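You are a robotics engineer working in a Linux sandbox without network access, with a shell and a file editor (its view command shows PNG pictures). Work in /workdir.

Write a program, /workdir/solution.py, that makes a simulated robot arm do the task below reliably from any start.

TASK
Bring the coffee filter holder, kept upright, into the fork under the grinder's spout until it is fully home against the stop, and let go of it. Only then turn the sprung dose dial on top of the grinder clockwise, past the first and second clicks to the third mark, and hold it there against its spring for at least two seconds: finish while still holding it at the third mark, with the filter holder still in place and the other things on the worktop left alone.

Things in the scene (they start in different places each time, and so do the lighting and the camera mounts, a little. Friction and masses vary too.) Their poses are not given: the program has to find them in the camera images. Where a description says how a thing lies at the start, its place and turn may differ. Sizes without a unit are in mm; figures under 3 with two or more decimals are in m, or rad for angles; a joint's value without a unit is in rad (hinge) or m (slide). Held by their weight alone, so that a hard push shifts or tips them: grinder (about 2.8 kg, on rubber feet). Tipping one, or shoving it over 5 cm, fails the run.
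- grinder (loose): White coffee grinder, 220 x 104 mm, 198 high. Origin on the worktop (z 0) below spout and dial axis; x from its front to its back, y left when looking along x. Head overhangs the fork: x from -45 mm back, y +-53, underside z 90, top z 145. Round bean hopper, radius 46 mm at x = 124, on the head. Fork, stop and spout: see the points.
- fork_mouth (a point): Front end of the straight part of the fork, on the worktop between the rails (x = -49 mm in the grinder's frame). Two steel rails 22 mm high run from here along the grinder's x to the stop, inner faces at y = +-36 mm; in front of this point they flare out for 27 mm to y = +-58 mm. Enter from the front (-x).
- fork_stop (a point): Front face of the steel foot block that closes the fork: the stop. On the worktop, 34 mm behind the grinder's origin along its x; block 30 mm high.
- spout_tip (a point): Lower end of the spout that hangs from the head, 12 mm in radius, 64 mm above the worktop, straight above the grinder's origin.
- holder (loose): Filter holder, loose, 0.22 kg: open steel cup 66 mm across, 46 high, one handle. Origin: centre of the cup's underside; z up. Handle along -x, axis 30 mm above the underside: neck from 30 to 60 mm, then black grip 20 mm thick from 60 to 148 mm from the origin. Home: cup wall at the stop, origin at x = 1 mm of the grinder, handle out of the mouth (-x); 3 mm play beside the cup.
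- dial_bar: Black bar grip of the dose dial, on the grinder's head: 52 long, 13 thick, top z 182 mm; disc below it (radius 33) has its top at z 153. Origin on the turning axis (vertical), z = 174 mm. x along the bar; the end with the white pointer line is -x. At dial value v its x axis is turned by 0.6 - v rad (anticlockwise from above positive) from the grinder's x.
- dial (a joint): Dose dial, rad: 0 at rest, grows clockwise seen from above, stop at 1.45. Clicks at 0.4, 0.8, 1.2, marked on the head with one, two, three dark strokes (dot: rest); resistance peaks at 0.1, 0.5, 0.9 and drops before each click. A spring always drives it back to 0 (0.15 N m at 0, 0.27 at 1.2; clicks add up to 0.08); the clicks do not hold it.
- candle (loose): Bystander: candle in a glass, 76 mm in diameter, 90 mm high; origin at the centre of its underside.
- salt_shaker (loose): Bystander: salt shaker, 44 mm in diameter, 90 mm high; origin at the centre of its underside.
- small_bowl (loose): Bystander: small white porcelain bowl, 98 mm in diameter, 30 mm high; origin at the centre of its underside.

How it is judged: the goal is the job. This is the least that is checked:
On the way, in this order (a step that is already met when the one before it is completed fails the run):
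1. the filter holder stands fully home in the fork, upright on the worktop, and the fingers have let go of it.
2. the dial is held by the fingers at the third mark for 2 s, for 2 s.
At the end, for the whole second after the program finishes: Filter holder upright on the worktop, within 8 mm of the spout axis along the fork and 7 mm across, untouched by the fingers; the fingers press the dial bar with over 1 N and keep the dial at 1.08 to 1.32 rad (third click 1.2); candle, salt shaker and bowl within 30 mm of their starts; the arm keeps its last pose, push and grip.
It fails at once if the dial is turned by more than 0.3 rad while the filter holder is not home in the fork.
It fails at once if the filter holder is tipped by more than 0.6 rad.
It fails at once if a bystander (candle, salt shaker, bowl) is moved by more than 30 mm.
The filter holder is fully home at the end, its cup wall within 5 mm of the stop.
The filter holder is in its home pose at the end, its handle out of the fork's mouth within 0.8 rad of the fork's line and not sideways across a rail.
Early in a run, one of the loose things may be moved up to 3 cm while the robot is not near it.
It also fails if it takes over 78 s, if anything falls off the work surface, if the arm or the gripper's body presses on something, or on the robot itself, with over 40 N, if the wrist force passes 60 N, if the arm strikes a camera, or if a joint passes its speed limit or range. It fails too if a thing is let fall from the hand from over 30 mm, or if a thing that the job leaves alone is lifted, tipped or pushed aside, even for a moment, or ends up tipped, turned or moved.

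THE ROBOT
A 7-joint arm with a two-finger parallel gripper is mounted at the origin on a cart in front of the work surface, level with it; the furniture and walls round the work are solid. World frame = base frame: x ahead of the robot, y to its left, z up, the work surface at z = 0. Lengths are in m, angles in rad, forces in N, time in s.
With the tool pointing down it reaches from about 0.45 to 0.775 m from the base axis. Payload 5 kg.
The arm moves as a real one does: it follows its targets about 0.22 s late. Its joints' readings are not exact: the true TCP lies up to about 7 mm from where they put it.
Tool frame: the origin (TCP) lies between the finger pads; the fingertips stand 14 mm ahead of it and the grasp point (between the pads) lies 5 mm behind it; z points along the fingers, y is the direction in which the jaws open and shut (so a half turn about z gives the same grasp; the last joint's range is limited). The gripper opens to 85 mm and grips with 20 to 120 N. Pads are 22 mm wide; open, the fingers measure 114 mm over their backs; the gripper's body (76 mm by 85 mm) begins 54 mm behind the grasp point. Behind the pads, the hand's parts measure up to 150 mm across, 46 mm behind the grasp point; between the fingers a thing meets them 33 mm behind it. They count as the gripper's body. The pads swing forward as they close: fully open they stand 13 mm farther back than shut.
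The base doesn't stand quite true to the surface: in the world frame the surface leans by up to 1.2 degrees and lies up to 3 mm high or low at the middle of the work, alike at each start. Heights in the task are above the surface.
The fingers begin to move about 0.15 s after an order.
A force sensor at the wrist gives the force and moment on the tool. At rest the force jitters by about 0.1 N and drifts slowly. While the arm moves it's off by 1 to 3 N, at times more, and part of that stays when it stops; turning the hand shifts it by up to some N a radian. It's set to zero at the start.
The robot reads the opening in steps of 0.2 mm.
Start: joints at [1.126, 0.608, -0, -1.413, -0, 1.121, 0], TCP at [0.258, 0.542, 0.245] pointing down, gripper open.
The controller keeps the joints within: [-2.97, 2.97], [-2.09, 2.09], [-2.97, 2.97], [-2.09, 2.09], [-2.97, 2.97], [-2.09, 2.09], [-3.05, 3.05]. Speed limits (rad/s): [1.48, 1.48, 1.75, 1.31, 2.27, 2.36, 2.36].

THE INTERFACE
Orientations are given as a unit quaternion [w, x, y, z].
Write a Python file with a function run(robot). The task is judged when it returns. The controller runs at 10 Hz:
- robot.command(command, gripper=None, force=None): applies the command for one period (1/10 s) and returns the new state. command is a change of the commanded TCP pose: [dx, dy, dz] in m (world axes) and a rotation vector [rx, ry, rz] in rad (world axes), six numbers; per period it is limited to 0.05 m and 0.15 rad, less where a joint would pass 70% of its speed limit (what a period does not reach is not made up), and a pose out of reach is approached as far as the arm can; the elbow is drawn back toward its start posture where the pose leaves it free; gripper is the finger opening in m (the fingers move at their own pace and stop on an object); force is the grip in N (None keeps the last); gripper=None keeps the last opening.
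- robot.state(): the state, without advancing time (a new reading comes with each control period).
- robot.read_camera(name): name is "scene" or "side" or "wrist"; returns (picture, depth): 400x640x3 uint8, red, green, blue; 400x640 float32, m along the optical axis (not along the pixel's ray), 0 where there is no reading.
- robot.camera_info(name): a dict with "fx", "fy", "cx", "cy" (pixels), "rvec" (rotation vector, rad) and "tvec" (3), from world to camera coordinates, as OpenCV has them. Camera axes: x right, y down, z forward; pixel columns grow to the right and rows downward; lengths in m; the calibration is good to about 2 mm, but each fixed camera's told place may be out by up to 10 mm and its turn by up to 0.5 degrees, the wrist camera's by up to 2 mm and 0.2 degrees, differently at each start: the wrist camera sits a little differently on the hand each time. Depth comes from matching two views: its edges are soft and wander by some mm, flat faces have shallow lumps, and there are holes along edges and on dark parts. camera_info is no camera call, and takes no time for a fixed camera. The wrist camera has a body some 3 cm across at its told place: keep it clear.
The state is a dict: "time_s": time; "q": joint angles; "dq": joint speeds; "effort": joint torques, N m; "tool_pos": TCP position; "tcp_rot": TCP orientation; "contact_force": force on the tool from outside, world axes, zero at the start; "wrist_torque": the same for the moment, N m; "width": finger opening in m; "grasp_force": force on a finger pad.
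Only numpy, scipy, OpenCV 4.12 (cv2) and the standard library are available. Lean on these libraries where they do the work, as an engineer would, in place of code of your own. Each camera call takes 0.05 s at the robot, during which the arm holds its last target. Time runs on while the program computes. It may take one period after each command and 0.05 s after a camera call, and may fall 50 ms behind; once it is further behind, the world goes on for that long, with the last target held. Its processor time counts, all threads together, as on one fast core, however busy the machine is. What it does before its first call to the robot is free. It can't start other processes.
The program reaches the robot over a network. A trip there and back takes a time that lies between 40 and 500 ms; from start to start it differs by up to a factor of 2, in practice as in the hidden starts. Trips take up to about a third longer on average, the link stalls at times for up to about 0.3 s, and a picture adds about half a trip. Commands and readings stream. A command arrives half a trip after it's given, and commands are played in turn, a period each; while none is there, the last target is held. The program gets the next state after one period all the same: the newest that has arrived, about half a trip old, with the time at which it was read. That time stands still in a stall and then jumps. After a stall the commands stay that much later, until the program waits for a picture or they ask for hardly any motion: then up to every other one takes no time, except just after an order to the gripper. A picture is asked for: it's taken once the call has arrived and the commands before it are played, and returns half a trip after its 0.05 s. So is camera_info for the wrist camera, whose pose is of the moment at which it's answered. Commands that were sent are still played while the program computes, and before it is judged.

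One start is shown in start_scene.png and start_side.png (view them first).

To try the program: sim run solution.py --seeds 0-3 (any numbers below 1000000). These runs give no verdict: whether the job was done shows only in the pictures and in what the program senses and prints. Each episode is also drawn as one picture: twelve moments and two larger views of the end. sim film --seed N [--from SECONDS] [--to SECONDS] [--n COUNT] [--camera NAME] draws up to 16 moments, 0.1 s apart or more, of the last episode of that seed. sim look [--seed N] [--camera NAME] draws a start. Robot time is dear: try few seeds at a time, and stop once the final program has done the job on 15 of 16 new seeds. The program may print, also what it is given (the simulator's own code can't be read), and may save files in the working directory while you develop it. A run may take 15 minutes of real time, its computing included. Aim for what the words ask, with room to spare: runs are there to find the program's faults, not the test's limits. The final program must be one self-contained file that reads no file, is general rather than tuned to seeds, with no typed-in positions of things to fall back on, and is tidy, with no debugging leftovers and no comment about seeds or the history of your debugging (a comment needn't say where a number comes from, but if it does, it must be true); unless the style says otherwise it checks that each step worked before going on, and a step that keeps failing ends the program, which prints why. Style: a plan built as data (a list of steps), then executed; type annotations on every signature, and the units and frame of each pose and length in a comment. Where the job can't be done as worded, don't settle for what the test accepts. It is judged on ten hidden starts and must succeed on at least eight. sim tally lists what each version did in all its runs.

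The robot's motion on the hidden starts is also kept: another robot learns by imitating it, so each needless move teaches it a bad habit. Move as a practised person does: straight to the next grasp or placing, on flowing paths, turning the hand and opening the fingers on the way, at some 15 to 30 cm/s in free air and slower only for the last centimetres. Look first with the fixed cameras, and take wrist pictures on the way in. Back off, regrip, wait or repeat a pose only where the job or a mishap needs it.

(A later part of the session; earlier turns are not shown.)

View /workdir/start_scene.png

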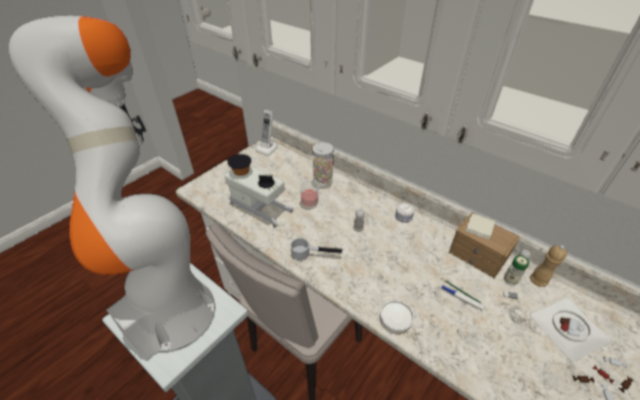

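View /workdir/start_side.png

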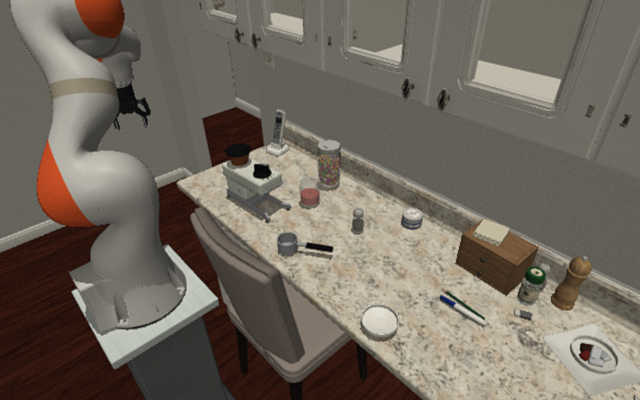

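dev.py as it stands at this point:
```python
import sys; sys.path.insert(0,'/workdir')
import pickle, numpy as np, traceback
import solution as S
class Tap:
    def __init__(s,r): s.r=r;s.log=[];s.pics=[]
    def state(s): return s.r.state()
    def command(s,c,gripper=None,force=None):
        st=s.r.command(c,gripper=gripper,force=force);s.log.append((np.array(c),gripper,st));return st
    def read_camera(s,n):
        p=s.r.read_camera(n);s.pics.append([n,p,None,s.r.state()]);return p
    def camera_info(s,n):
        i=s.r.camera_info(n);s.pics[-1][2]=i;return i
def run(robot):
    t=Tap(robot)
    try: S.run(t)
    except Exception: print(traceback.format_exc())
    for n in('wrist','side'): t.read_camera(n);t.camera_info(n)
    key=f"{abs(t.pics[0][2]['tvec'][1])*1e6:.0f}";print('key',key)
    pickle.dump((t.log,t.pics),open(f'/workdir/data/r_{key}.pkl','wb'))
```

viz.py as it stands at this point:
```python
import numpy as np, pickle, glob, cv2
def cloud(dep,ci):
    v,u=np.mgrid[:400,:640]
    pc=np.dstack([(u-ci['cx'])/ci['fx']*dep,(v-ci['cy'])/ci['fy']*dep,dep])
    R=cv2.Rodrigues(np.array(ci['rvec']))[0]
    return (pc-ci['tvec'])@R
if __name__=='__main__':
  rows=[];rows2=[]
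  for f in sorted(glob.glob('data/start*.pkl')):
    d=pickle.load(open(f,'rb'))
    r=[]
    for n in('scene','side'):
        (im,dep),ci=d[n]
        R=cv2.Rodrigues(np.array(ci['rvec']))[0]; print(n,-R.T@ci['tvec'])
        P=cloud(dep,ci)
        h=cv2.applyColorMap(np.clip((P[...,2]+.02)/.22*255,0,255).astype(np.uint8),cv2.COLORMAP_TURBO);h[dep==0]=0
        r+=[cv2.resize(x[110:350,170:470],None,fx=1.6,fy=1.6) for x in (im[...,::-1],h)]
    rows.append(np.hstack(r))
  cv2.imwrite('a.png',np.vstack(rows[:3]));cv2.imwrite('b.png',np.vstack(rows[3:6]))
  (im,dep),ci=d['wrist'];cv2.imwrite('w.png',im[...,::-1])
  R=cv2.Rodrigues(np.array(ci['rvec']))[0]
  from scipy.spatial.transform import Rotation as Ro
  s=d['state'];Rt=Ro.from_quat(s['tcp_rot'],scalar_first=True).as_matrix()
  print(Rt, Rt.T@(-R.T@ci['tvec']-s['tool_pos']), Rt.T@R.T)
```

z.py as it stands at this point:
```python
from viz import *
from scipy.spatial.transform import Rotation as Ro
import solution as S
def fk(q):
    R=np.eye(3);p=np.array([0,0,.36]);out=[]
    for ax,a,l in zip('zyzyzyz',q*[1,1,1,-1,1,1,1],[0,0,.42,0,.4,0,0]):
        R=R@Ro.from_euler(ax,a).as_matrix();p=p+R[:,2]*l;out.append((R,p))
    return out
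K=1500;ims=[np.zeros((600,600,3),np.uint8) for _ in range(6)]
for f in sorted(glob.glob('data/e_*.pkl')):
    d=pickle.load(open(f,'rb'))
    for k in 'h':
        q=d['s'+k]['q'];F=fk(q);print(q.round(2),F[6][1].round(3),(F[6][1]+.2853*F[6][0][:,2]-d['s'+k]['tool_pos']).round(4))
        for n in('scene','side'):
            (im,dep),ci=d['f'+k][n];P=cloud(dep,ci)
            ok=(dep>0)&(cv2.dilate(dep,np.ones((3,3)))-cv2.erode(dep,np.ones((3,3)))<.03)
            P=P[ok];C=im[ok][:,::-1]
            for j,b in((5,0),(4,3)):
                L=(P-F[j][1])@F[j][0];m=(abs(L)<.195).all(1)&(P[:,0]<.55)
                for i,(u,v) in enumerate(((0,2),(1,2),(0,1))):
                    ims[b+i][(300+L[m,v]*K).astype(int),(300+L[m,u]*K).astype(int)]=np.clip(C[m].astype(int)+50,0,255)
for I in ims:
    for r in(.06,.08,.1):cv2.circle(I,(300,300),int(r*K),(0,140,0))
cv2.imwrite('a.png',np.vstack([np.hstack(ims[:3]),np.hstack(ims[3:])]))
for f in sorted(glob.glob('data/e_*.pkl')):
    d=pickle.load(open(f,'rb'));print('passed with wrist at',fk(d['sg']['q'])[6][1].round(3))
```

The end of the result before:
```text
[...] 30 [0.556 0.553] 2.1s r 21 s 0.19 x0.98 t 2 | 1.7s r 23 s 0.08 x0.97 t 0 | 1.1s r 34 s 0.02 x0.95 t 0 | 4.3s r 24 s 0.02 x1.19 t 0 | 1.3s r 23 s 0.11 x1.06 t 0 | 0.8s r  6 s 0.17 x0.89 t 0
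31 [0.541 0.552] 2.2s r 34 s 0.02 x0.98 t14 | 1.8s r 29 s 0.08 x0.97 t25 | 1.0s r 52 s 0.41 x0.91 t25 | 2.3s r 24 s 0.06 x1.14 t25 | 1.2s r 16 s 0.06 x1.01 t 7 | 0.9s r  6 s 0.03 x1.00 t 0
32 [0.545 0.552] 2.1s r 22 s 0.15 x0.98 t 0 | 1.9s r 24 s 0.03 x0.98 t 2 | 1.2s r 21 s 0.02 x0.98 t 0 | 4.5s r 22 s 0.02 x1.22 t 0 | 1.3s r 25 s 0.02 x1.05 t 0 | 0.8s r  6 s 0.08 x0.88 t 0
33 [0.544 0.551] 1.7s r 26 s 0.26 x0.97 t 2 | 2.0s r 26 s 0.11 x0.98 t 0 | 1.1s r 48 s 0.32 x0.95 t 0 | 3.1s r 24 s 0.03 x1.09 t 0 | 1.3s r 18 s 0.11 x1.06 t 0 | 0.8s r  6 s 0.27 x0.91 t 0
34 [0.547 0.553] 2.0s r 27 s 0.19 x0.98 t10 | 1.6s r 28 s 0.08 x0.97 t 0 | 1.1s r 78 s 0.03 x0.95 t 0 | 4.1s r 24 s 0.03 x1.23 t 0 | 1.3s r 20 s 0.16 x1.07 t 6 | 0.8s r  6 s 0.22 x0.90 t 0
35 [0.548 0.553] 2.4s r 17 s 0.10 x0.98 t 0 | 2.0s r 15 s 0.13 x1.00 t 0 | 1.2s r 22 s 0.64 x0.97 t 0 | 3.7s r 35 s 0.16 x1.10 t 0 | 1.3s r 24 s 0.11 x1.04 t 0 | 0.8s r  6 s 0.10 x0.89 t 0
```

```bash
cd /workdir; sim run dev.py --seeds 3
```

```text
seed 3: ran (24.52 s, 0.45 s of it while the program computed)
  peaks (forces smoothed over 0.04 s; joint_speed as a share of its limit): {'wrist_N': 37.38, 'joint_speed': 0.54}
  printed:
    == survey 0.5
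    == sight_grinder 3.08
    moved [0.0009 0.003 ] -0.004
    == sight_holder 5.55
    == grip_holder 7.32
    == change_grip 7.32
    == carry_to_fork 11.08
    0 0 [-5.2 -0.2  4. ] [0.7 0.1 0. ] [ 0.   0.1 -0.1] [-0.45  0.29 -0.23]
    0 1 [-5.2 -0.2  4. ] [1.2 0.1 0. ] [-0.1  0.1 -0.2] [-0.45  0.29 -0.23]
    0 2 [-5.1 -0.2  4. ] [1.5 0.1 0. ] [ 0.2 -0.  -0.3] [-0.47  0.29 -0.22]
    0 3 [-4.8 -0.2  4. ] [1.8 0.2 0. ] [-0.   0.1 -0.1] [-0.46  0.29 -0.23]
    0 4 [-4.4 -0.2  4. ] [1.9 0.1 0. ] [-0.   0.  -0.1] [-0.44  0.29 -0.23]
    0 5 [-3.9 -0.2  4. ] [1.8 0.2 0. ] [ 0.  -0.1  0.2] [-0.45  0.29 -0.21]
    0 6 [-3.4 -0.2  4. ] [1.9 0.1 0. ] [-0.  -0.2 -0. ] [-0.44  0.29 -0.24]
    0 7 [-2.9 -0.2  4. ] [1.9 0.2 0. ] [-0.2 -0.  -0.1] [-0.45  0.3  -0.22]
    0 8 [-2.4 -0.2  4. ] [1.9 0.1 0. ] [ 0.1 -0.2  0.2] [-0.44  0.29 -0.23]
    0 9 [-1.9 -0.2  4. ] [ 1.9  0.2 -0. ] [ 0.  -0.  -0.1] [-0.44  0.3  -0.22]
    0 10 [-1.4 -0.2  4. ] [ 1.9  0.2 -0. ] [-0.1  0.1 -0.2] [-0.43  0.3  -0.2 ]
    0 11 [-1.  -0.2  4. ] [1.9 0.1 0. ] [-0.1  0.2  0. ] [-0.44  0.27 -0.23]
    0 12 [-0.4 -0.2  4. ] [ 1.9  0.2 -0. ] [ 0.1 -0.2 -0.1] [-0.43  0.29 -0.22]
    0 13 [ 0.1 -0.2  4. ] [ 1.9  0.2 -0. ] [ 0.   0.1 -0.1] [-0.42  0.29 -0.21]
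    0 14 [ 0.6 -0.2  4. ] [1.9 0.2 0. ] [ 0.1  0.2 -0.1] [-0.43  0.28 -0.21]
    0 15 [ 1.1 -0.2  4. ] [ 1.9  0.2 -0. ] [-0.3  0.4 -0.4] [-0.43  0.28 -0.22]
    0 16 [ 1.6 -0.2  4. ] [ 1.9  0.1 -0. ] [0.  0.1 0.1] [-0.43  0.29 -0.21]
    0 17 [ 2.1 -0.2  4. ] [1.9 0.2 0. ] [ 0.1 -0.2  0. ] [-0.41  0.28 -0.21]
    0 18 [ 2.6 -0.2  4. ] [1.9 0.1 0. ] [-2.7  0.1 -0.3] [-0.42  0.87 -0.21]
    0 19 [ 2.7 -0.2  3.9] [ 2.3  0.2 -0. ] [-7.6 -0.1  0.3] [-0.41  1.86 -0.16]
    h 0 [ 2.8 -0.3  3.9] [2.2 0.2 0. ] [-12.9   0.2   0.6] [-0.41  2.93 -0.16]
    h 1 [ 2.9 -0.3  3.8] [2.  0.2 0. ] [-15.7   0.3   0.7] [-0.38  3.45 -0.12]
    h 2 [ 3.4 -0.3  3.8] [1.6 0.1 0. ] [-14.9   0.5   0.9] [-0.35  3.39 -0.14]
    h 3 [ 3.6 -0.3  3.8] [1.4 0.1 0. ] [-15.    0.8   0.8] [-0.31  3.4  -0.14]
    2 0 [ 3.7 -0.2  3.8] [ 1.2  0.1 -0.4] [-15.    0.6   0.8] [-0.31  3.39 -0.13]
    2 1 [ 3.8 -0.3  3.8] [ 1.2  0.1 -1. ] [-15.    0.6   0.6] [-0.31  3.41 -0.14]
    2 2 [ 3.8 -0.2  3.8] [ 1.2  0.1 -1.4] [-15.    0.4   0.7] [-0.31  3.43 -0.11]
    2 3 [ 3.8 -0.2  3.4] [ 1.2  0.1 -1.6] [-15.2   0.4   1.1] [-0.31  3.43 -0.13]
    2 4 [ 3.8 -0.3  3. ] [ 1.2  0.1 -1.7] [-15.4   0.6   1. ] [-0.32  3.39 -0.12]
    2 5 [ 3.8 -0.3  2.6] [ 1.2  0.1 -1.7] [-15.6   0.8   1.2] [-0.31  3.39 -0.14]
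    2 6 [ 3.8 -0.3  2.1] [ 1.2  0.1 -1.8] [-15.3   0.9   1.6] [-0.31  3.38 -0.14]
    2 7 [ 3.8 -0.3  1.6] [ 1.2  0.1 -1.8] [-16.2   0.8   2. ] [-0.31  3.39 -0.15]
    2 8 [ 3.7 -0.3  1.3] [ 1.2  0.2 -1.9] [-16.2   0.9   2.3] [-0.3   3.38 -0.15]
    2 9 [ 3.7 -0.3  1.3] [ 1.2  0.2 -2.4] [-16.2   0.9   2.3] [-0.3   3.38 -0.15]
    2 10 [ 3.8 -0.4  0.3] [ 1.2  0.3 -2. ] [-16.8   1.5   9.7] [-0.19  3.39 -0.09]
    h 0 [ 3.7 -0.4 -0.1] [ 1.2  0.3 -1.6] [-17.6   1.8  10.8] [-0.15  3.52 -0.08]
    h 1 [ 3.6 -0.5 -0.4] [ 1.3  0.3 -1.3] [-18.4   1.6  11.9] [-0.13  3.66 -0.05]
    h 2 [ 3.7 -0.5 -0.8] [ 1.3  0.3 -0.9] [-17.6   1.4  11.9] [-0.15  3.39 -0.04]
    h 3 [ 3.7 -0.5 -1.1] [ 1.2  0.4 -0.6] [-17.8   1.2  12.4] [-0.15  3.38 -0.05]
    == seat_holder 15.56
    == release_holder 16.06
    grinder change [ 4.6 -4.2  0.9] 0.018
    holder [1.9 2.8 0. ] 0.002
    == sight_dial 18.3
    bar 0.011418000000000001 [  4.69326361  21.436536   -29.71350437]
    == grip_bar 19.7
    [-16.2  15.4  30.5] [-3.41  3.33 -0.05] 0.011418000000000001 0.001
    [-15.9  15.5  31.2] [-3.41  3.37  0.08] 0.011418000000000001 0.004
    [-15.3  15.8  31.5] [-3.38  3.38  0.13] 0.011418000000000001 0.018
    [-16.   15.7  30.2] [-3.32  3.35  0.14] 0.011418000000000001 0.048
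    [-15.1  15.4  30.5] [-3.08  3.17  0.28] 0.011418000000000001 0.093
    [-13.6  16.1  29.4] [-3.    3.27  0.3 ] 0.011418000000000001 0.149
    [-14.7  16.2  29.8] [-2.95  3.33  0.25] 0.011418000000000001 0.206
    [-13.9  16.   30.7] [-2.92  3.35  0.21] 0.011418000000000001 0.275
    [-14.   15.3  29.5] [-3.02  3.22  0.18] 0.011418000000000001 0.341
    [-14.2  16.5  28.6] [-2.87  3.14  0.19] 0.011418000000000001 0.407
    [-13.5  14.6  27.6] [-2.75  3.05  0.24] 0.011418000000000001 0.474
    [-12.9  14.3  28.8] [-2.63  3.02  0.38] 0.011418000000000001 0.535
    [-12.   15.   27.4] [-2.61  3.07  0.31] 0.011418000000000001 0.606
    [-12.5  15.5  27.3] [-2.64  3.09  0.24] 0.011418000000000001 0.67
    [-12.1  13.9  26.4] [-2.71  3.05  0.21] 0.011418000000000001 0.736
    [-12.7  14.3  25.8] [-2.78  2.85  0.24] 0.011418000000000001 0.802
    [-12.4  14.4  26.6] [-2.83  2.76  0.29] 0.011418000000000001 0.869
    [-12.3  13.   25.7] [-2.7   2.61  0.45] 0.011418000000000001 0.935
    [-13.6  13.8  25.6] [-2.82  2.58  0.37] 0.011418000000000001 0.996
    [-13.6  12.3  25.9] [-2.94  2.52  0.3 ] 0.011418000000000001 1.064
    [-14.8  12.1  24.5] [-2.98  2.46  0.27] 0.011418000000000001 1.118
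    == turn_dial 21.8
    [-15.   10.9  23.3] [-3.28  2.11  0.28] 0.011418000000000001
    == hold_dial 22.8
    key 333437
seed 3 drawn, picture: /workdir/pics/film_42_3.png
1 run
```

View /workdir/pics/film_42_3.png

```bash
cd /workdir; cat > show.py <<'E'
import sys,pickle,numpy as np,cv2
np.set_printoptions(precision=1,suppress=True,linewidth=200)
log,pics=pickle.load(open(f'data/r_{sys.argv[1]}.pkl','rb'))
t0,t1=map(float,sys.argv[2:4]);p=pics[0][3]['tool_pos'].copy()
for c,g,s in log:
    p+=c[:3]
    if t0<=s['time_s']<=t1: print(f"{s['time_s']:.2f}",s['tool_pos']*1e3,(p-s['tool_pos'])*1e3,'F',s['contact_force'],'T',s['wrist_torque']*10,f"w {s['width']*1e3:.1f} g {s['grasp_force']:.0f}",g if g is not None else '')
W=[x[1][0][...,::-1] for x in pics if x[0]=='wrist'];W+=[W[0]*0]*(len(W)%2)
cv2.imwrite('a.png',np.vstack([np.hstack(W[i:i+2]) for i in range(0,len(W),2)]))
E
python3 show.py 333437 6.3 11.2;python3 show.py 333437 15.3 20
```

View /workdir/a.png

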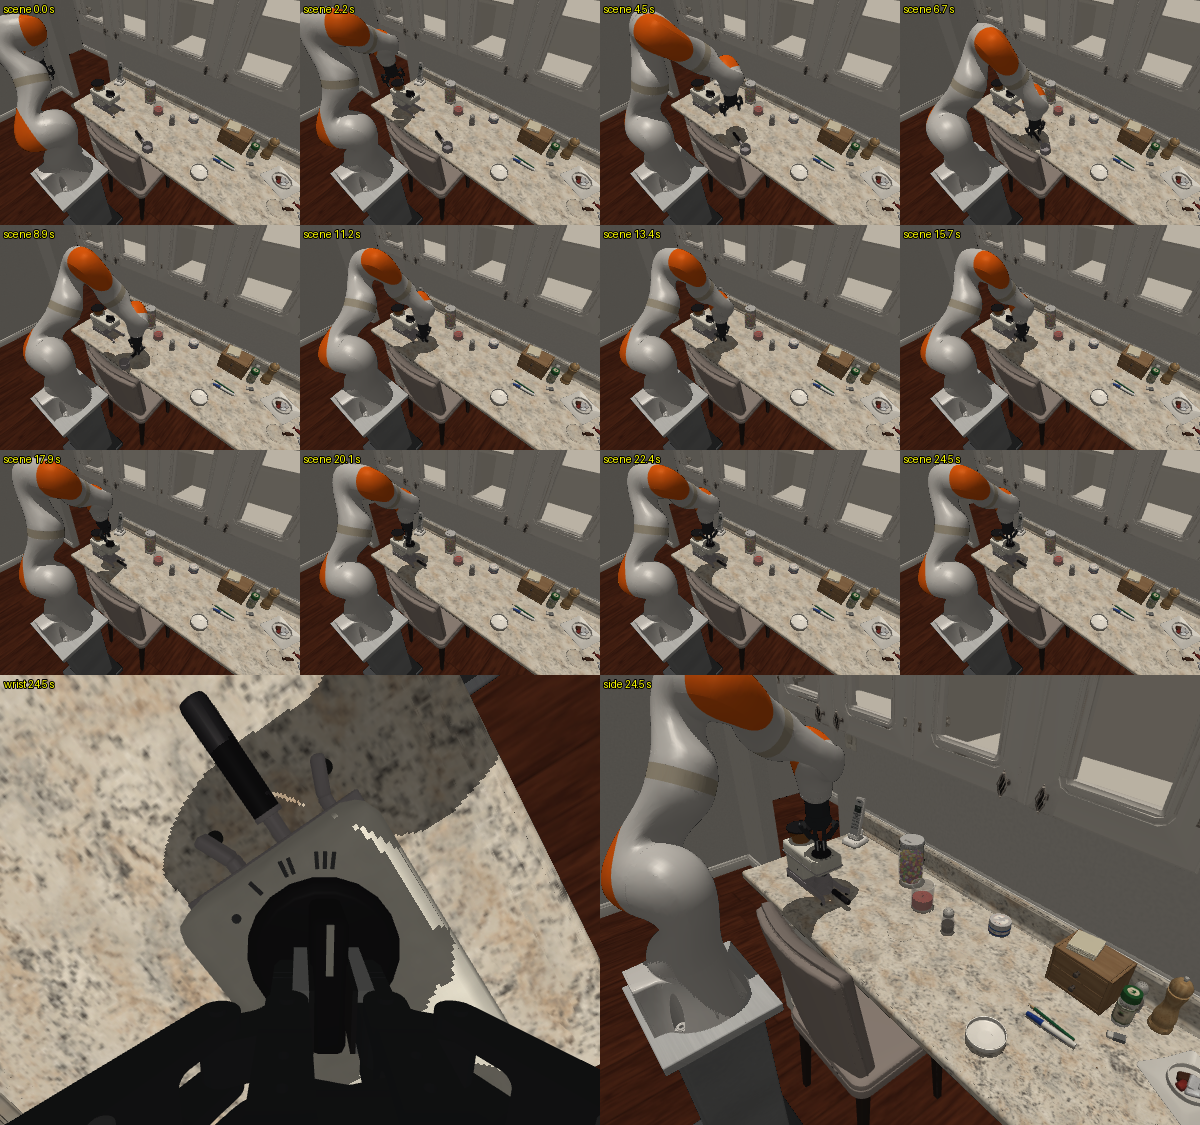

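```text
6.36 [ 417.6 -143.7   93.8] [ -2.1  13.2 -41.4] F [-0.   2.3 -1.4] T [ 0.3 -0.  -0. ] w 43.9 g 0 
6.45 [ 416.8 -137.6   78.9] [ -1.4   7.1 -34.3] F [ 0.2  0.1 -1.2] T [0.4 0.1 0.2] w 43.9 g 0 
6.55 [ 416.3 -133.9   65.5] [ -0.9   3.3 -26.2] F [-0.7  0.6 -1.2] T [ 0.1 -0.1  0. ] w 43.9 g 0 
6.66 [ 415.8 -132.    54.3] [ -0.4   1.3 -17.6] F [-0.2  1.5 -1.4] T [ 0.1  0.  -0.2] w 43.9 g 0 
6.75 [ 415.6 -131.2   47.3] [ -0.2   0.6 -11.3] F [ 0.4  0.7 -0.4] T [-0.1 -0.   0.1] w 43.9 g 0 
6.86 [ 415.5 -130.8   41.6] [-0.1  0.2 -5.6] F [-0.5  0.5 -1.4] T [-0.1  0.1  0.1] w 43.9 g 0 0.0
6.96 [ 415.4 -130.7   38.6] [-0.   0.1 -2.6] F [-0.3  0.3 -0.9] T [-0.   0.1 -0. ] w 43.9 g 0 
7.04 [ 415.4 -130.7   37.3] [ 0.   0.  -1.4] F [-0.3 -0.7 -0.7] T [-0.   0.1  0.1] w 38.1 g 0 
7.15 [ 415.4 -130.6   36.5] [ 0.   0.  -0.6] F [ 0.2 -0.4 -0.8] T [ 0.  -0.4 -0.1] w 22.0 g 0 
7.26 [ 415.4 -130.6   36.2] [ 0.  -0.  -0.2] F [-0.3  0.4  1.1] T [ 0.7  0.7 -0.4] w 17.0 g 97 
7.32 [ 415.4 -130.6   36.1] [ 0.  -0.  -0.2] F [-0.5  0.6  1.3] T [ 1.1  0.7 -0.4] w 17.0 g 97 
7.46 [ 415.4 -130.6   36.1] [0.1 0.  4.1] F [-0.5  0.6  1.4] T [ 0.7  0.8 -0.3] w 17.0 g 97 
7.56 [ 415.3 -130.7   36.3] [ 1.   0.7 11.2] F [-0.5 -1.3 -0.1] T [-2.1  1.3 -0.1] w 17.0 g 97 
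7.65 [ 415.4 -130.5   37.9] [ 3.1  1.8 18.7] F [-0.4 -0.7 -2.1] T [ 0.4 -0.6  0.1] w 17.0 g 97 
7.76 [ 415.8 -130.3   42.4] [ 6.1  3.7 21.6] F [-1.  -0.4 -2.8] T [ 1.5 -0.5 -0. ] w 17.0 g 97 
7.86 [ 417.1 -129.6   48.9] [ 9.1  5.6 19.3] F [-1.1 -1.6 -2.2] T [ 1.4 -0.8  0.1] w 17.0 g 97 
7.96 [ 419.3 -128.4   55.9] [11.3  7.1 13.9] F [-0.8 -0.3 -1.3] T [ 1.3 -0.8  0.1] w 17.0 g 97 
8.06 [ 422.5 -126.5   61.7] [12.6  8.   8.5] F [ 0.2 -0.9 -1.8] T [ 1.4 -0.8  0. ] w 17.0 g 97 
8.15 [ 425.8 -124.4   65.4] [13.7  8.6  4.8] F [-0.2 -0.6 -1.4] T [ 1.2 -0.9  0. ] w 17.0 g 97 
8.26 [ 430.3 -121.6   68. ] [13.7  8.5  1.8] F [-1.8  0.6 -1.8] T [ 1.1 -1.1  0.1] w 17.0 g 97 
8.36 [ 434.6 -118.8   69.1] [13.8  8.6 -0. ] F [ 0.9 -0.7 -1.6] T [ 0.8 -1.3 -0. ] w 17.0 g 97 
8.45 [ 438.6 -116.3   69.4] [14.3  8.8 -1.3] F [ 0.2 -1.  -1.8] T [ 0.6 -1.4 -0.1] w 17.0 g 97 
8.56 [ 443.4 -113.3   69.2] [13.9  8.7 -2.1] F [ 1.4 -0.9 -2.5] T [ 0.4 -1.6  0.1] w 17.0 g 97 
8.64 [ 447.1 -111.    68.7] [14.7  9.2 -2.8] F [-0.2  0.  -2.2] T [ 0.3 -1.6 -0.1] w 17.0 g 97 
8.76 [ 452.3 -107.7   67.8] [13.9  8.9 -3.2] F [-0.1 -0.6 -2.5] T [ 0.  -1.7 -0.1] w 17.0 g 97 
8.86 [ 456.7 -104.9   66.8] [13.9  9.1 -3.5] F [-0.4 -1.1 -2.9] T [-0.1 -1.7 -0.1] w 17.0 g 97 
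8.96 [ 461.2 -102.    65.7] [13.9  9.3 -3.7] F [ 1.7 -1.4 -2.5] T [-0.4 -1.6 -0.1] w 17.0 g 97 
9.06 [465.7 -99.1  64.5] [13.8  9.6 -3.9] F [ 0.8  0.1 -2.6] T [-0.5 -1.6 -0. ] w 17.0 g 97 
9.16 [470.2 -96.   63.2] [13.8 10.  -4.1] F [ 0.4 -1.4 -1.8] T [-0.7 -1.5 -0.1] w 17.0 g 97 
9.26 [474.6 -92.9  61.9] [13.7 10.5 -4.2] F [-0.8 -1.3 -2.3] T [-1.  -1.7 -0.2] w 17.0 g 97 
9.36 [479.1 -89.7  60.5] [13.7 11.2 -4.3] F [-1.3 -1.4 -1.4] T [-1.2 -1.3 -0. ] w 17.0 g 97 
9.46 [483.5 -86.2  59.1] [13.6 12.3 -4.3] F [-0.6 -2.3 -1.8] T [-1.2 -1.4  0. ] w 17.0 g 97 
9.56 [488.  -82.5  57.7] [13.5 13.8 -4.3] F [-0.2 -3.2 -0.6] T [-1.4 -1.1 -0. ] w 17.0 g 97 
9.66 [492.4 -78.5  56.3] [13.3 16.5 -4.3] F [-1.1 -2.  -1.7] T [-1.8 -0.9 -0.1] w 17.0 g 97 
9.75 [496.4 -74.2  55. ] [13.  21.9 -4.4] F [ 0.4 -1.7 -1.5] T [-1.9 -0.7 -0.1] w 17.0 g 97 
9.86 [501.1 -68.1  53.5] [10.9 28.  -4.4] F [-0.4 -2.7 -2. ] T [-2.1 -0.6 -0.1] w 17.0 g 97 
9.96 [505.1 -60.7  52. ] [ 8.1 34.2 -4.7] F [-0.6 -3.1 -3. ] T [-2.2 -0.6 -0.2] w 17.0 g 97 
10.06 [508.6 -51.   50.6] [ 5.  38.1 -5.1] F [-0.5 -0.9 -2.8] T [-2.1 -0.5 -0.1] w 17.0 g 97 
10.16 [511.1 -39.3  49. ] [ 2.5 38.9 -5.3] F [-0.7 -2.3 -3. ] T [-2.1 -0.4 -0.1] w 17.0 g 97 
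10.26 [512.5 -26.8  47.2] [ 1.  37.5 -4.9] F [-0.2 -2.9 -1.4] T [-1.9 -0.1 -0. ] w 17.0 g 97 
10.35 [513.2 -15.2  45.6] [ 0.3 35.7 -4.2] F [-1.5 -1.6 -2.6] T [-1.9 -0.1 -0.1] w 17.0 g 97 
10.46 [513.4  -2.1  43.9] [ 0.  31.7 -3. ] F [-2.7 -2.  -2.4] T [-1.9 -0.  -0.1] w 17.0 g 97 
10.55 [513.5   8.   42.7] [-0.1 30.4 -2.2] F [-1.1 -1.  -1.9] T [-1.7  0.1 -0.1] w 17.0 g 97 
10.66 [513.5  19.   41.7] [-0.1 28.2 -1.7] F [-1.4 -1.5 -3.3] T [-1.8 -0.1 -0.1] w 17.0 g 97 
10.76 [513.5  28.4  41.1] [-0.1 27.6 -1.5] F [ 0.8 -2.2 -3.5] T [-4.  -3.9 -1.9] w 17.0 g 97 
10.85 [513.7  36.7  40.6] [-0.3 27.4 -1.4] F [ 1.6 -1.2 -2.7] T [-2.6 -4.5 -2.2] w 17.0 g 98 
10.95 [513.6  45.7  40.1] [-0.3 24.3 -1.2] F [ 1.1 -1.7 -2.6] T [-2.7 -4.2 -2.1] w 17.0 g 98 
11.06 [513.6  54.9  39.6] [-0.3 18.1 -0.9] F [ 0.4 -1.3 -1.4] T [-2.7 -4.  -1.9] w 17.0 g 98 
11.08 [513.5  56.8  39.5] [-0.2 16.8 -0.8] F [ 0.9 -1.1 -3.2] T [-2.5 -4.2 -1.9] w 17.0 g 98 
15.36 [513.6  82.3  34.4] [-0.3  1.3 -1.3] F [ -0.6 -20.4   9.6] T [-36.6  -1.4  -0.4] w 17.0 g 99 
15.46 [513.6  82.4  34. ] [-0.3  1.3 -0.9] F [ -0.4 -19.6   9.5] T [-33.9  -1.6  -0.4] w 17.0 g 99 
15.56 [513.6  82.4  33.7] [-0.4  1.2 -0.6] F [ -0.2 -19.8  10. ] T [-33.8  -1.6  -0.5] w 17.0 g 99 
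15.65 [513.6  82.4  33.6] [-0.3  1.2 -0.4] F [ -0.1 -19.7  10.5] T [-33.9  -1.3  -0.4] w 17.0 g 99 0.044
15.76 [513.6  82.4  33.5] [-0.3  1.2 -0.3] F [ -0.1 -19.9  10.6] T [-33.9  -1.3  -0.4] w 17.0 g 99 
15.86 [513.6  82.4  33.4] [-0.3  1.3 -0.3] F [ -0.2 -19.9  10.6] T [-34.   -1.4  -0.4] w 17.0 g 99 
15.96 [513.6  82.4  33.4] [-0.3  1.2 -0.3] F [  1.2 -17.8   5.2] T [-30.6  -3.4  -1.4] w 18.3 g 44 
16.06 [513.3  83.6  33.2] [-0.   0.1 -0. ] F [-1.3 -1.7 -1. ] T [ 0.   0.2 -0. ] w 32.7 g 0 
16.16 [513.2  83.6  33.2] [0.  0.1 7.3] F [-0.9 -1.7 -1. ] T [-0.1 -0.  -0.1] w 43.9 g 0 
16.26 [513.2  83.7  33.2] [-0.2  0.2 20.1] F [-0.9 -1.9 -0.7] T [-0.1  0.1 -0.1] w 43.9 g 0 
16.36 [513.2  83.7  33.2] [-1.4  0.7 39.6] F [-1.  -2.  -1.2] T [-0.2  0.1 -0.1] w 43.9 g 0 
16.46 [513.2  83.7  35. ] [-4.4  2.2 61.5] F [-1.3 -2.  -1.3] T [-0.3  0.   0. ] w 43.9 g 0 
16.56 [513.1  83.7  40.8] [-9.4  5.4 80.8] F [-0.5 -1.9 -1.8] T [-0.1 -0.1 -0.2] w 43.9 g 0 
16.66 [512.8  83.9  51.7] [-15.7  11.1  94.7] F [-1.  -1.9 -1.2] T [-0.1 -0.  -0. ] w 43.9 g 0 
16.75 [511.9  84.5  66.4] [-21.7  19.9 103.5] F [ 0.2 -2.7 -2. ] T [-0.3 -0.1 -0.1] w 43.9 g 0 
16.86 [509.5  86.2  88.5] [-25.1  31.7 102.5] F [-0.2 -1.1 -1.7] T [-0.4  0.   0. ] w 43.9 g 0 
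16.95 [506.   89.  109.6] [-24.3  46.9  99.1] F [-1.  -0.8  0.2] T [-0.4  0.2 -0.1] w 43.9 g 0 
17.06 [500.2  94.8 135.3] [-18.   60.7  85.9] F [-0.6 -0.9  1.3] T [-0.4  0.3 -0. ] w 43.9 g 0 
17.16 [494.3 103.3 158.4] [-10.   67.8  69.8] F [-0.2 -1.  -2.6] T [-0.5  0.5 -0. ] w 43.9 g 0 
17.26 [489.2 115.4 179.5] [-3.  63.9 51.3] F [-0.7 -3.6 -2.7] T [-0.3  0.9 -0.1] w 43.9 g 0 
17.35 [486.1 129.3 196.2] [ 0.6 52.  35.2] F [-0.8 -3.   0.2] T [-0.2  1.2 -0. ] w 43.9 g 0 
17.46 [484.8 147.  211.4] [ 1.9 34.3 20. ] F [-1.3 -2.1 -0.7] T [ 0.1  1.4 -0.1] w 43.9 g 0 
17.56 [485.1 161.3 220.8] [ 1.6 20.  10.6] F [-1.8 -0.7  1. ] T [ 0.5  1.5 -0. ] w 43.9 g 0 
17.66 [485.8 171.2 226.3] [ 0.9 10.1  5. ] F [-0.1 -1.8 -0. ] T [ 0.2  1.5 -0. ] w 43.9 g 0 
17.76 [486.3 176.7 229.1] [0.5 4.6 2.3] F [ 0.3 -1.2  0.1] T [0.  1.6 0.1] w 43.9 g 0 
17.86 [486.5 179.2 230.4] [0.2 2.1 1. ] F [-1.  -0.6 -0.5] T [ 0.   1.5 -0. ] w 43.9 g 0 
18.40 [486.7 181.3 231.4] [ 4.9  4.5 -5.3] F [-0.3 -2.  -0.3] T [-0.4  1.7  0.1] w 43.9 g 0 
18.49 [487.2 181.7 230.9] [ 12.6   9.7 -13.1] F [-0.4 -2.2  0.6] T [-0.5  1.9 -0.2] w 43.9 g 0 
18.59 [489.7 183.8 228.3] [ 19.3  12.7 -21.3] F [-0.6 -1.4  0.5] T [-0.3  1.9 -0.2] w 43.9 g 0 
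18.70 [495.3 187.9 222.6] [ 19.7  11.3 -25.9] F [-2.2 -0.4 -0.9] T [-0.2  1.8 -0.1] w 43.9 g 0 
18.80 [502.2 192.2 214.8] [ 14.5   7.6 -26.5] F [-0.7 -1.3 -0.3] T [-0.1  1.4 -0.2] w 43.9 g 0 
18.89 [508.1 195.5 206.5] [  8.6   4.2 -23.9] F [ 0.4 -1.1 -0.4] T [ 0.   1.1 -0.1] w 43.9 g 0 
19.00 [512.8 197.9 196.9] [  3.9   1.9 -17.1] F [-0.5 -1.3 -0.6] T [-0.1  0.7 -0.3] w 43.9 g 0 
19.10 [515.  198.9 189.6] [  1.7   0.9 -10.5] F [-0.4 -1.4 -1.2] T [-0.   0.6 -0.2] w 43.9 g 0 
19.20 [516.  199.3 184.5] [ 0.7  0.4 -5.4] F [ 0.4 -1.9 -1.2] T [-0.2  0.2 -0.1] w 43.9 g 0 0.0
19.30 [516.5 199.5 181.6] [ 0.3  0.2 -2.5] F [ 0.3 -1.6 -0.5] T [-0.2 -0.1 -0. ] w 43.9 g 0 
19.40 [516.6 199.6 180.2] [ 0.1  0.1 -1.1] F [-0.1 -2.2 -0.6] T [-0.2 -0.   0.1] w 34.4 g 0 
19.50 [516.7 199.7 179.6] [ 0.1  0.  -0.5] F [-0.2 -2.1 -0.7] T [-0.3  0.2 -0.1] w 19.5 g 0 
19.59 [516.1 198.7 179.5] [ 0.7  1.  -0.5] F [-15.3 -17.2  25.8] T [-32.2  33.4  -0.3] w 11.4 g 79 
19.70 [516.1 198.7 179.5] [ 0.7  1.  -0.5] F [-15.2 -17.6  28.5] T [-34.   33.   -0.5] w 11.4 g 80 
19.80 [516.1 198.7 179.5] [ 0.7  1.  -0.4] F [-15.5 -17.9  29.3] T [-34.1  33.3  -0.5] w 11.4 g 80 
19.90 [516.1 198.7 179.5] [ 0.6  1.  -0.5] F [-15.6 -17.6  29.9] T [-34.1  33.7   0.8] w 11.4 g 80 
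20.00 [516.1 198.7 179.5] [ 0.7  1.  -0.4] F [-15.9 -16.9  30.3] T [-33.8  33.8   1.3] w 11.4 g 80
```

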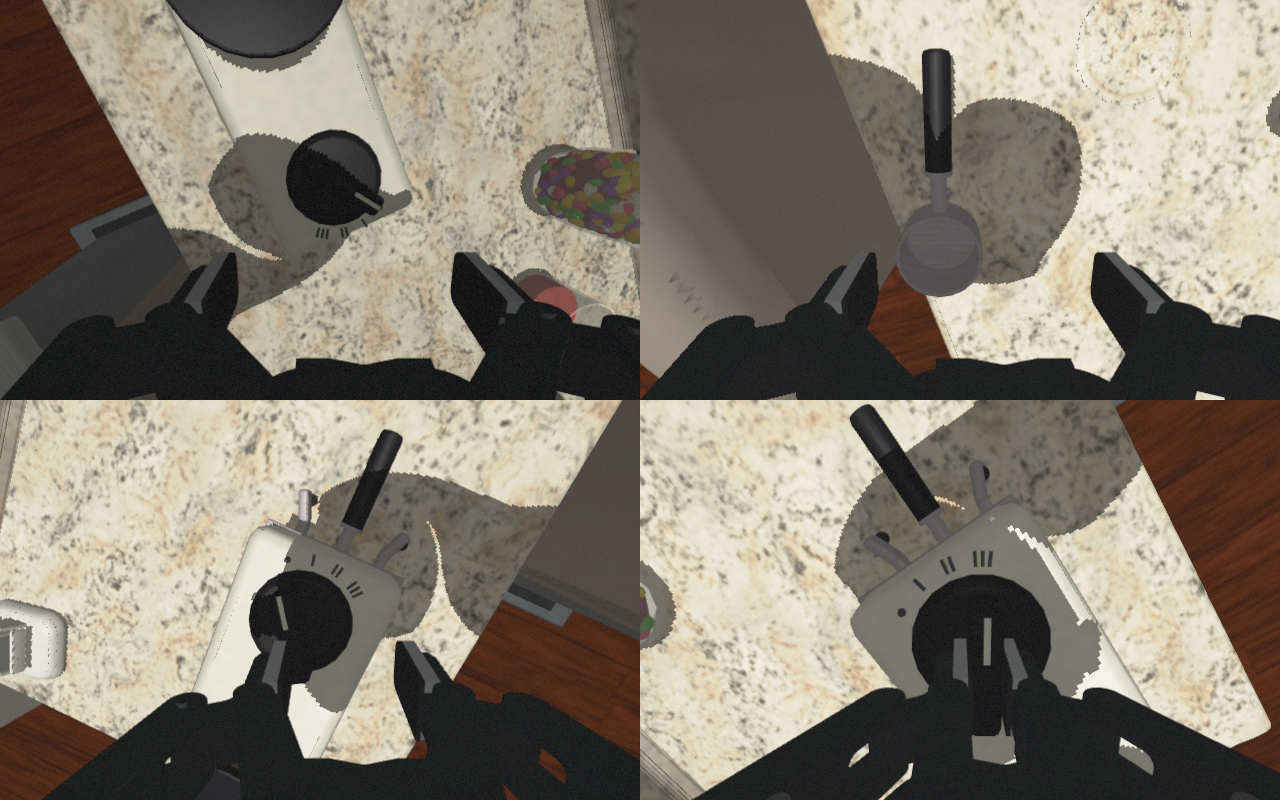

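```bash
cd /workdir; cat > z.py <<'E'
from viz import *
from scipy.spatial.transform import Rotation as Ro
np.set_printoptions(precision=1,suppress=True,linewidth=200)
V=[]
for i in range(6):
    d=pickle.load(open(f'data/s{i:03d}.pkl','rb'));V.append((f's{i}',d['wrist'][0],d['wrist'][1],d['state']))
for f in sorted(glob.glob('data/e_*.pkl')):
    d=pickle.load(open(f,'rb'));V.append((f[-10:-4],d['g'][0],d['g'][1],d['sg']))
rows=[]
for name,(im,dep),ci,s in V:
    Rt=Ro.from_quat(s['tcp_rot'],scalar_first=True).as_matrix();T=(cloud(dep,ci)-s['tool_pos'])@Rt
    R=cv2.Rodrigues(np.array(ci['rvec']))[0]
    L=T[dep>0]*1e3;L=L[(abs(L[:,0])<25)&(L[:,2]>-45)&(L[:,2]<15)&(abs(L[:,1])<70)]
    o=[]
    for sg in(-1,1):
        Q=L[(L[:,1]*sg>30)&(L[:,2]>-25)&(L[:,2]<-5)]
        inner=Q[abs(Q[:,0])<6];o+=[np.median(inner[:,1]),np.percentile(Q[:,0],85)]
    print(name,Rt.T@(-R.T@ci['tvec']-s['tool_pos'])*1e3,np.array(o),'y',round((o[0]+o[2])/2,1),'x',round((o[1]+o[3])/2,1))
    v=np.zeros((330,1000,3),np.uint8)
    col=cv2.applyColorMap(np.clip((L[:,2]+45)/60*255,0,255).astype(np.uint8)[:,None],cv2.COLORMAP_TURBO)[:,0]
    m=L[:,2]>-30
    v[(165-L[m,0]*6).astype(int),(420+L[m,1]*5.9).astype(int)]=col[m]
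    for sg in(-1,1): cv2.rectangle(v,(int(420+sg*42.7*5.9),165-66),(int(420+sg*50*5.9),165+66),(255,255,255))
    rows.append(np.hstack([v[:,:850],cv2.resize(im[225:335,170:520,::-1],None,fx=3,fy=3)]))
cv2.imwrite('a.png',np.vstack(rows[4:]))
E
python3 z.py
```

View /workdir/a.png

```text
s0 [  67.7  -12.7 -128.9] [-45.3  10.4  40.   10. ] y -2.7 x 10.2
s1 [  67.7  -12.7 -128.9] [-47.    9.4  38.8   9.1] y -4.1 x 9.3
s2 [  67.7  -12.7 -128.9] [-45.    8.9  40.8   9.1] y -2.1 x 9.0
s3 [  67.7  -12.7 -128.9] [-45.2   8.8  40.3   8.6] y -2.4 x 8.7
s4 [  67.7  -12.7 -128.9] [-45.5  10.4  40.   10.6] y -2.7 x 10.5
s5 [  67.7  -12.7 -128.9] [-45.   11.2  40.9  11.1] y -2.1 x 11.2
333216 [  67.7  -12.7 -128.9] [-45.2   8.9  40.2   8.7] y -2.5 x 8.8
333437 [  67.7  -12.7 -128.9] [-45.5  10.4  39.9  10.3] y -2.8 x 10.4
345328 [  67.7  -12.7 -128.9] [-44.9   8.9  40.7   9.2] y -2.1 x 9.0
360737 [  67.7  -12.8 -128.9] [-47.1   9.2  38.8   9. ] y -4.1 x 9.1
```

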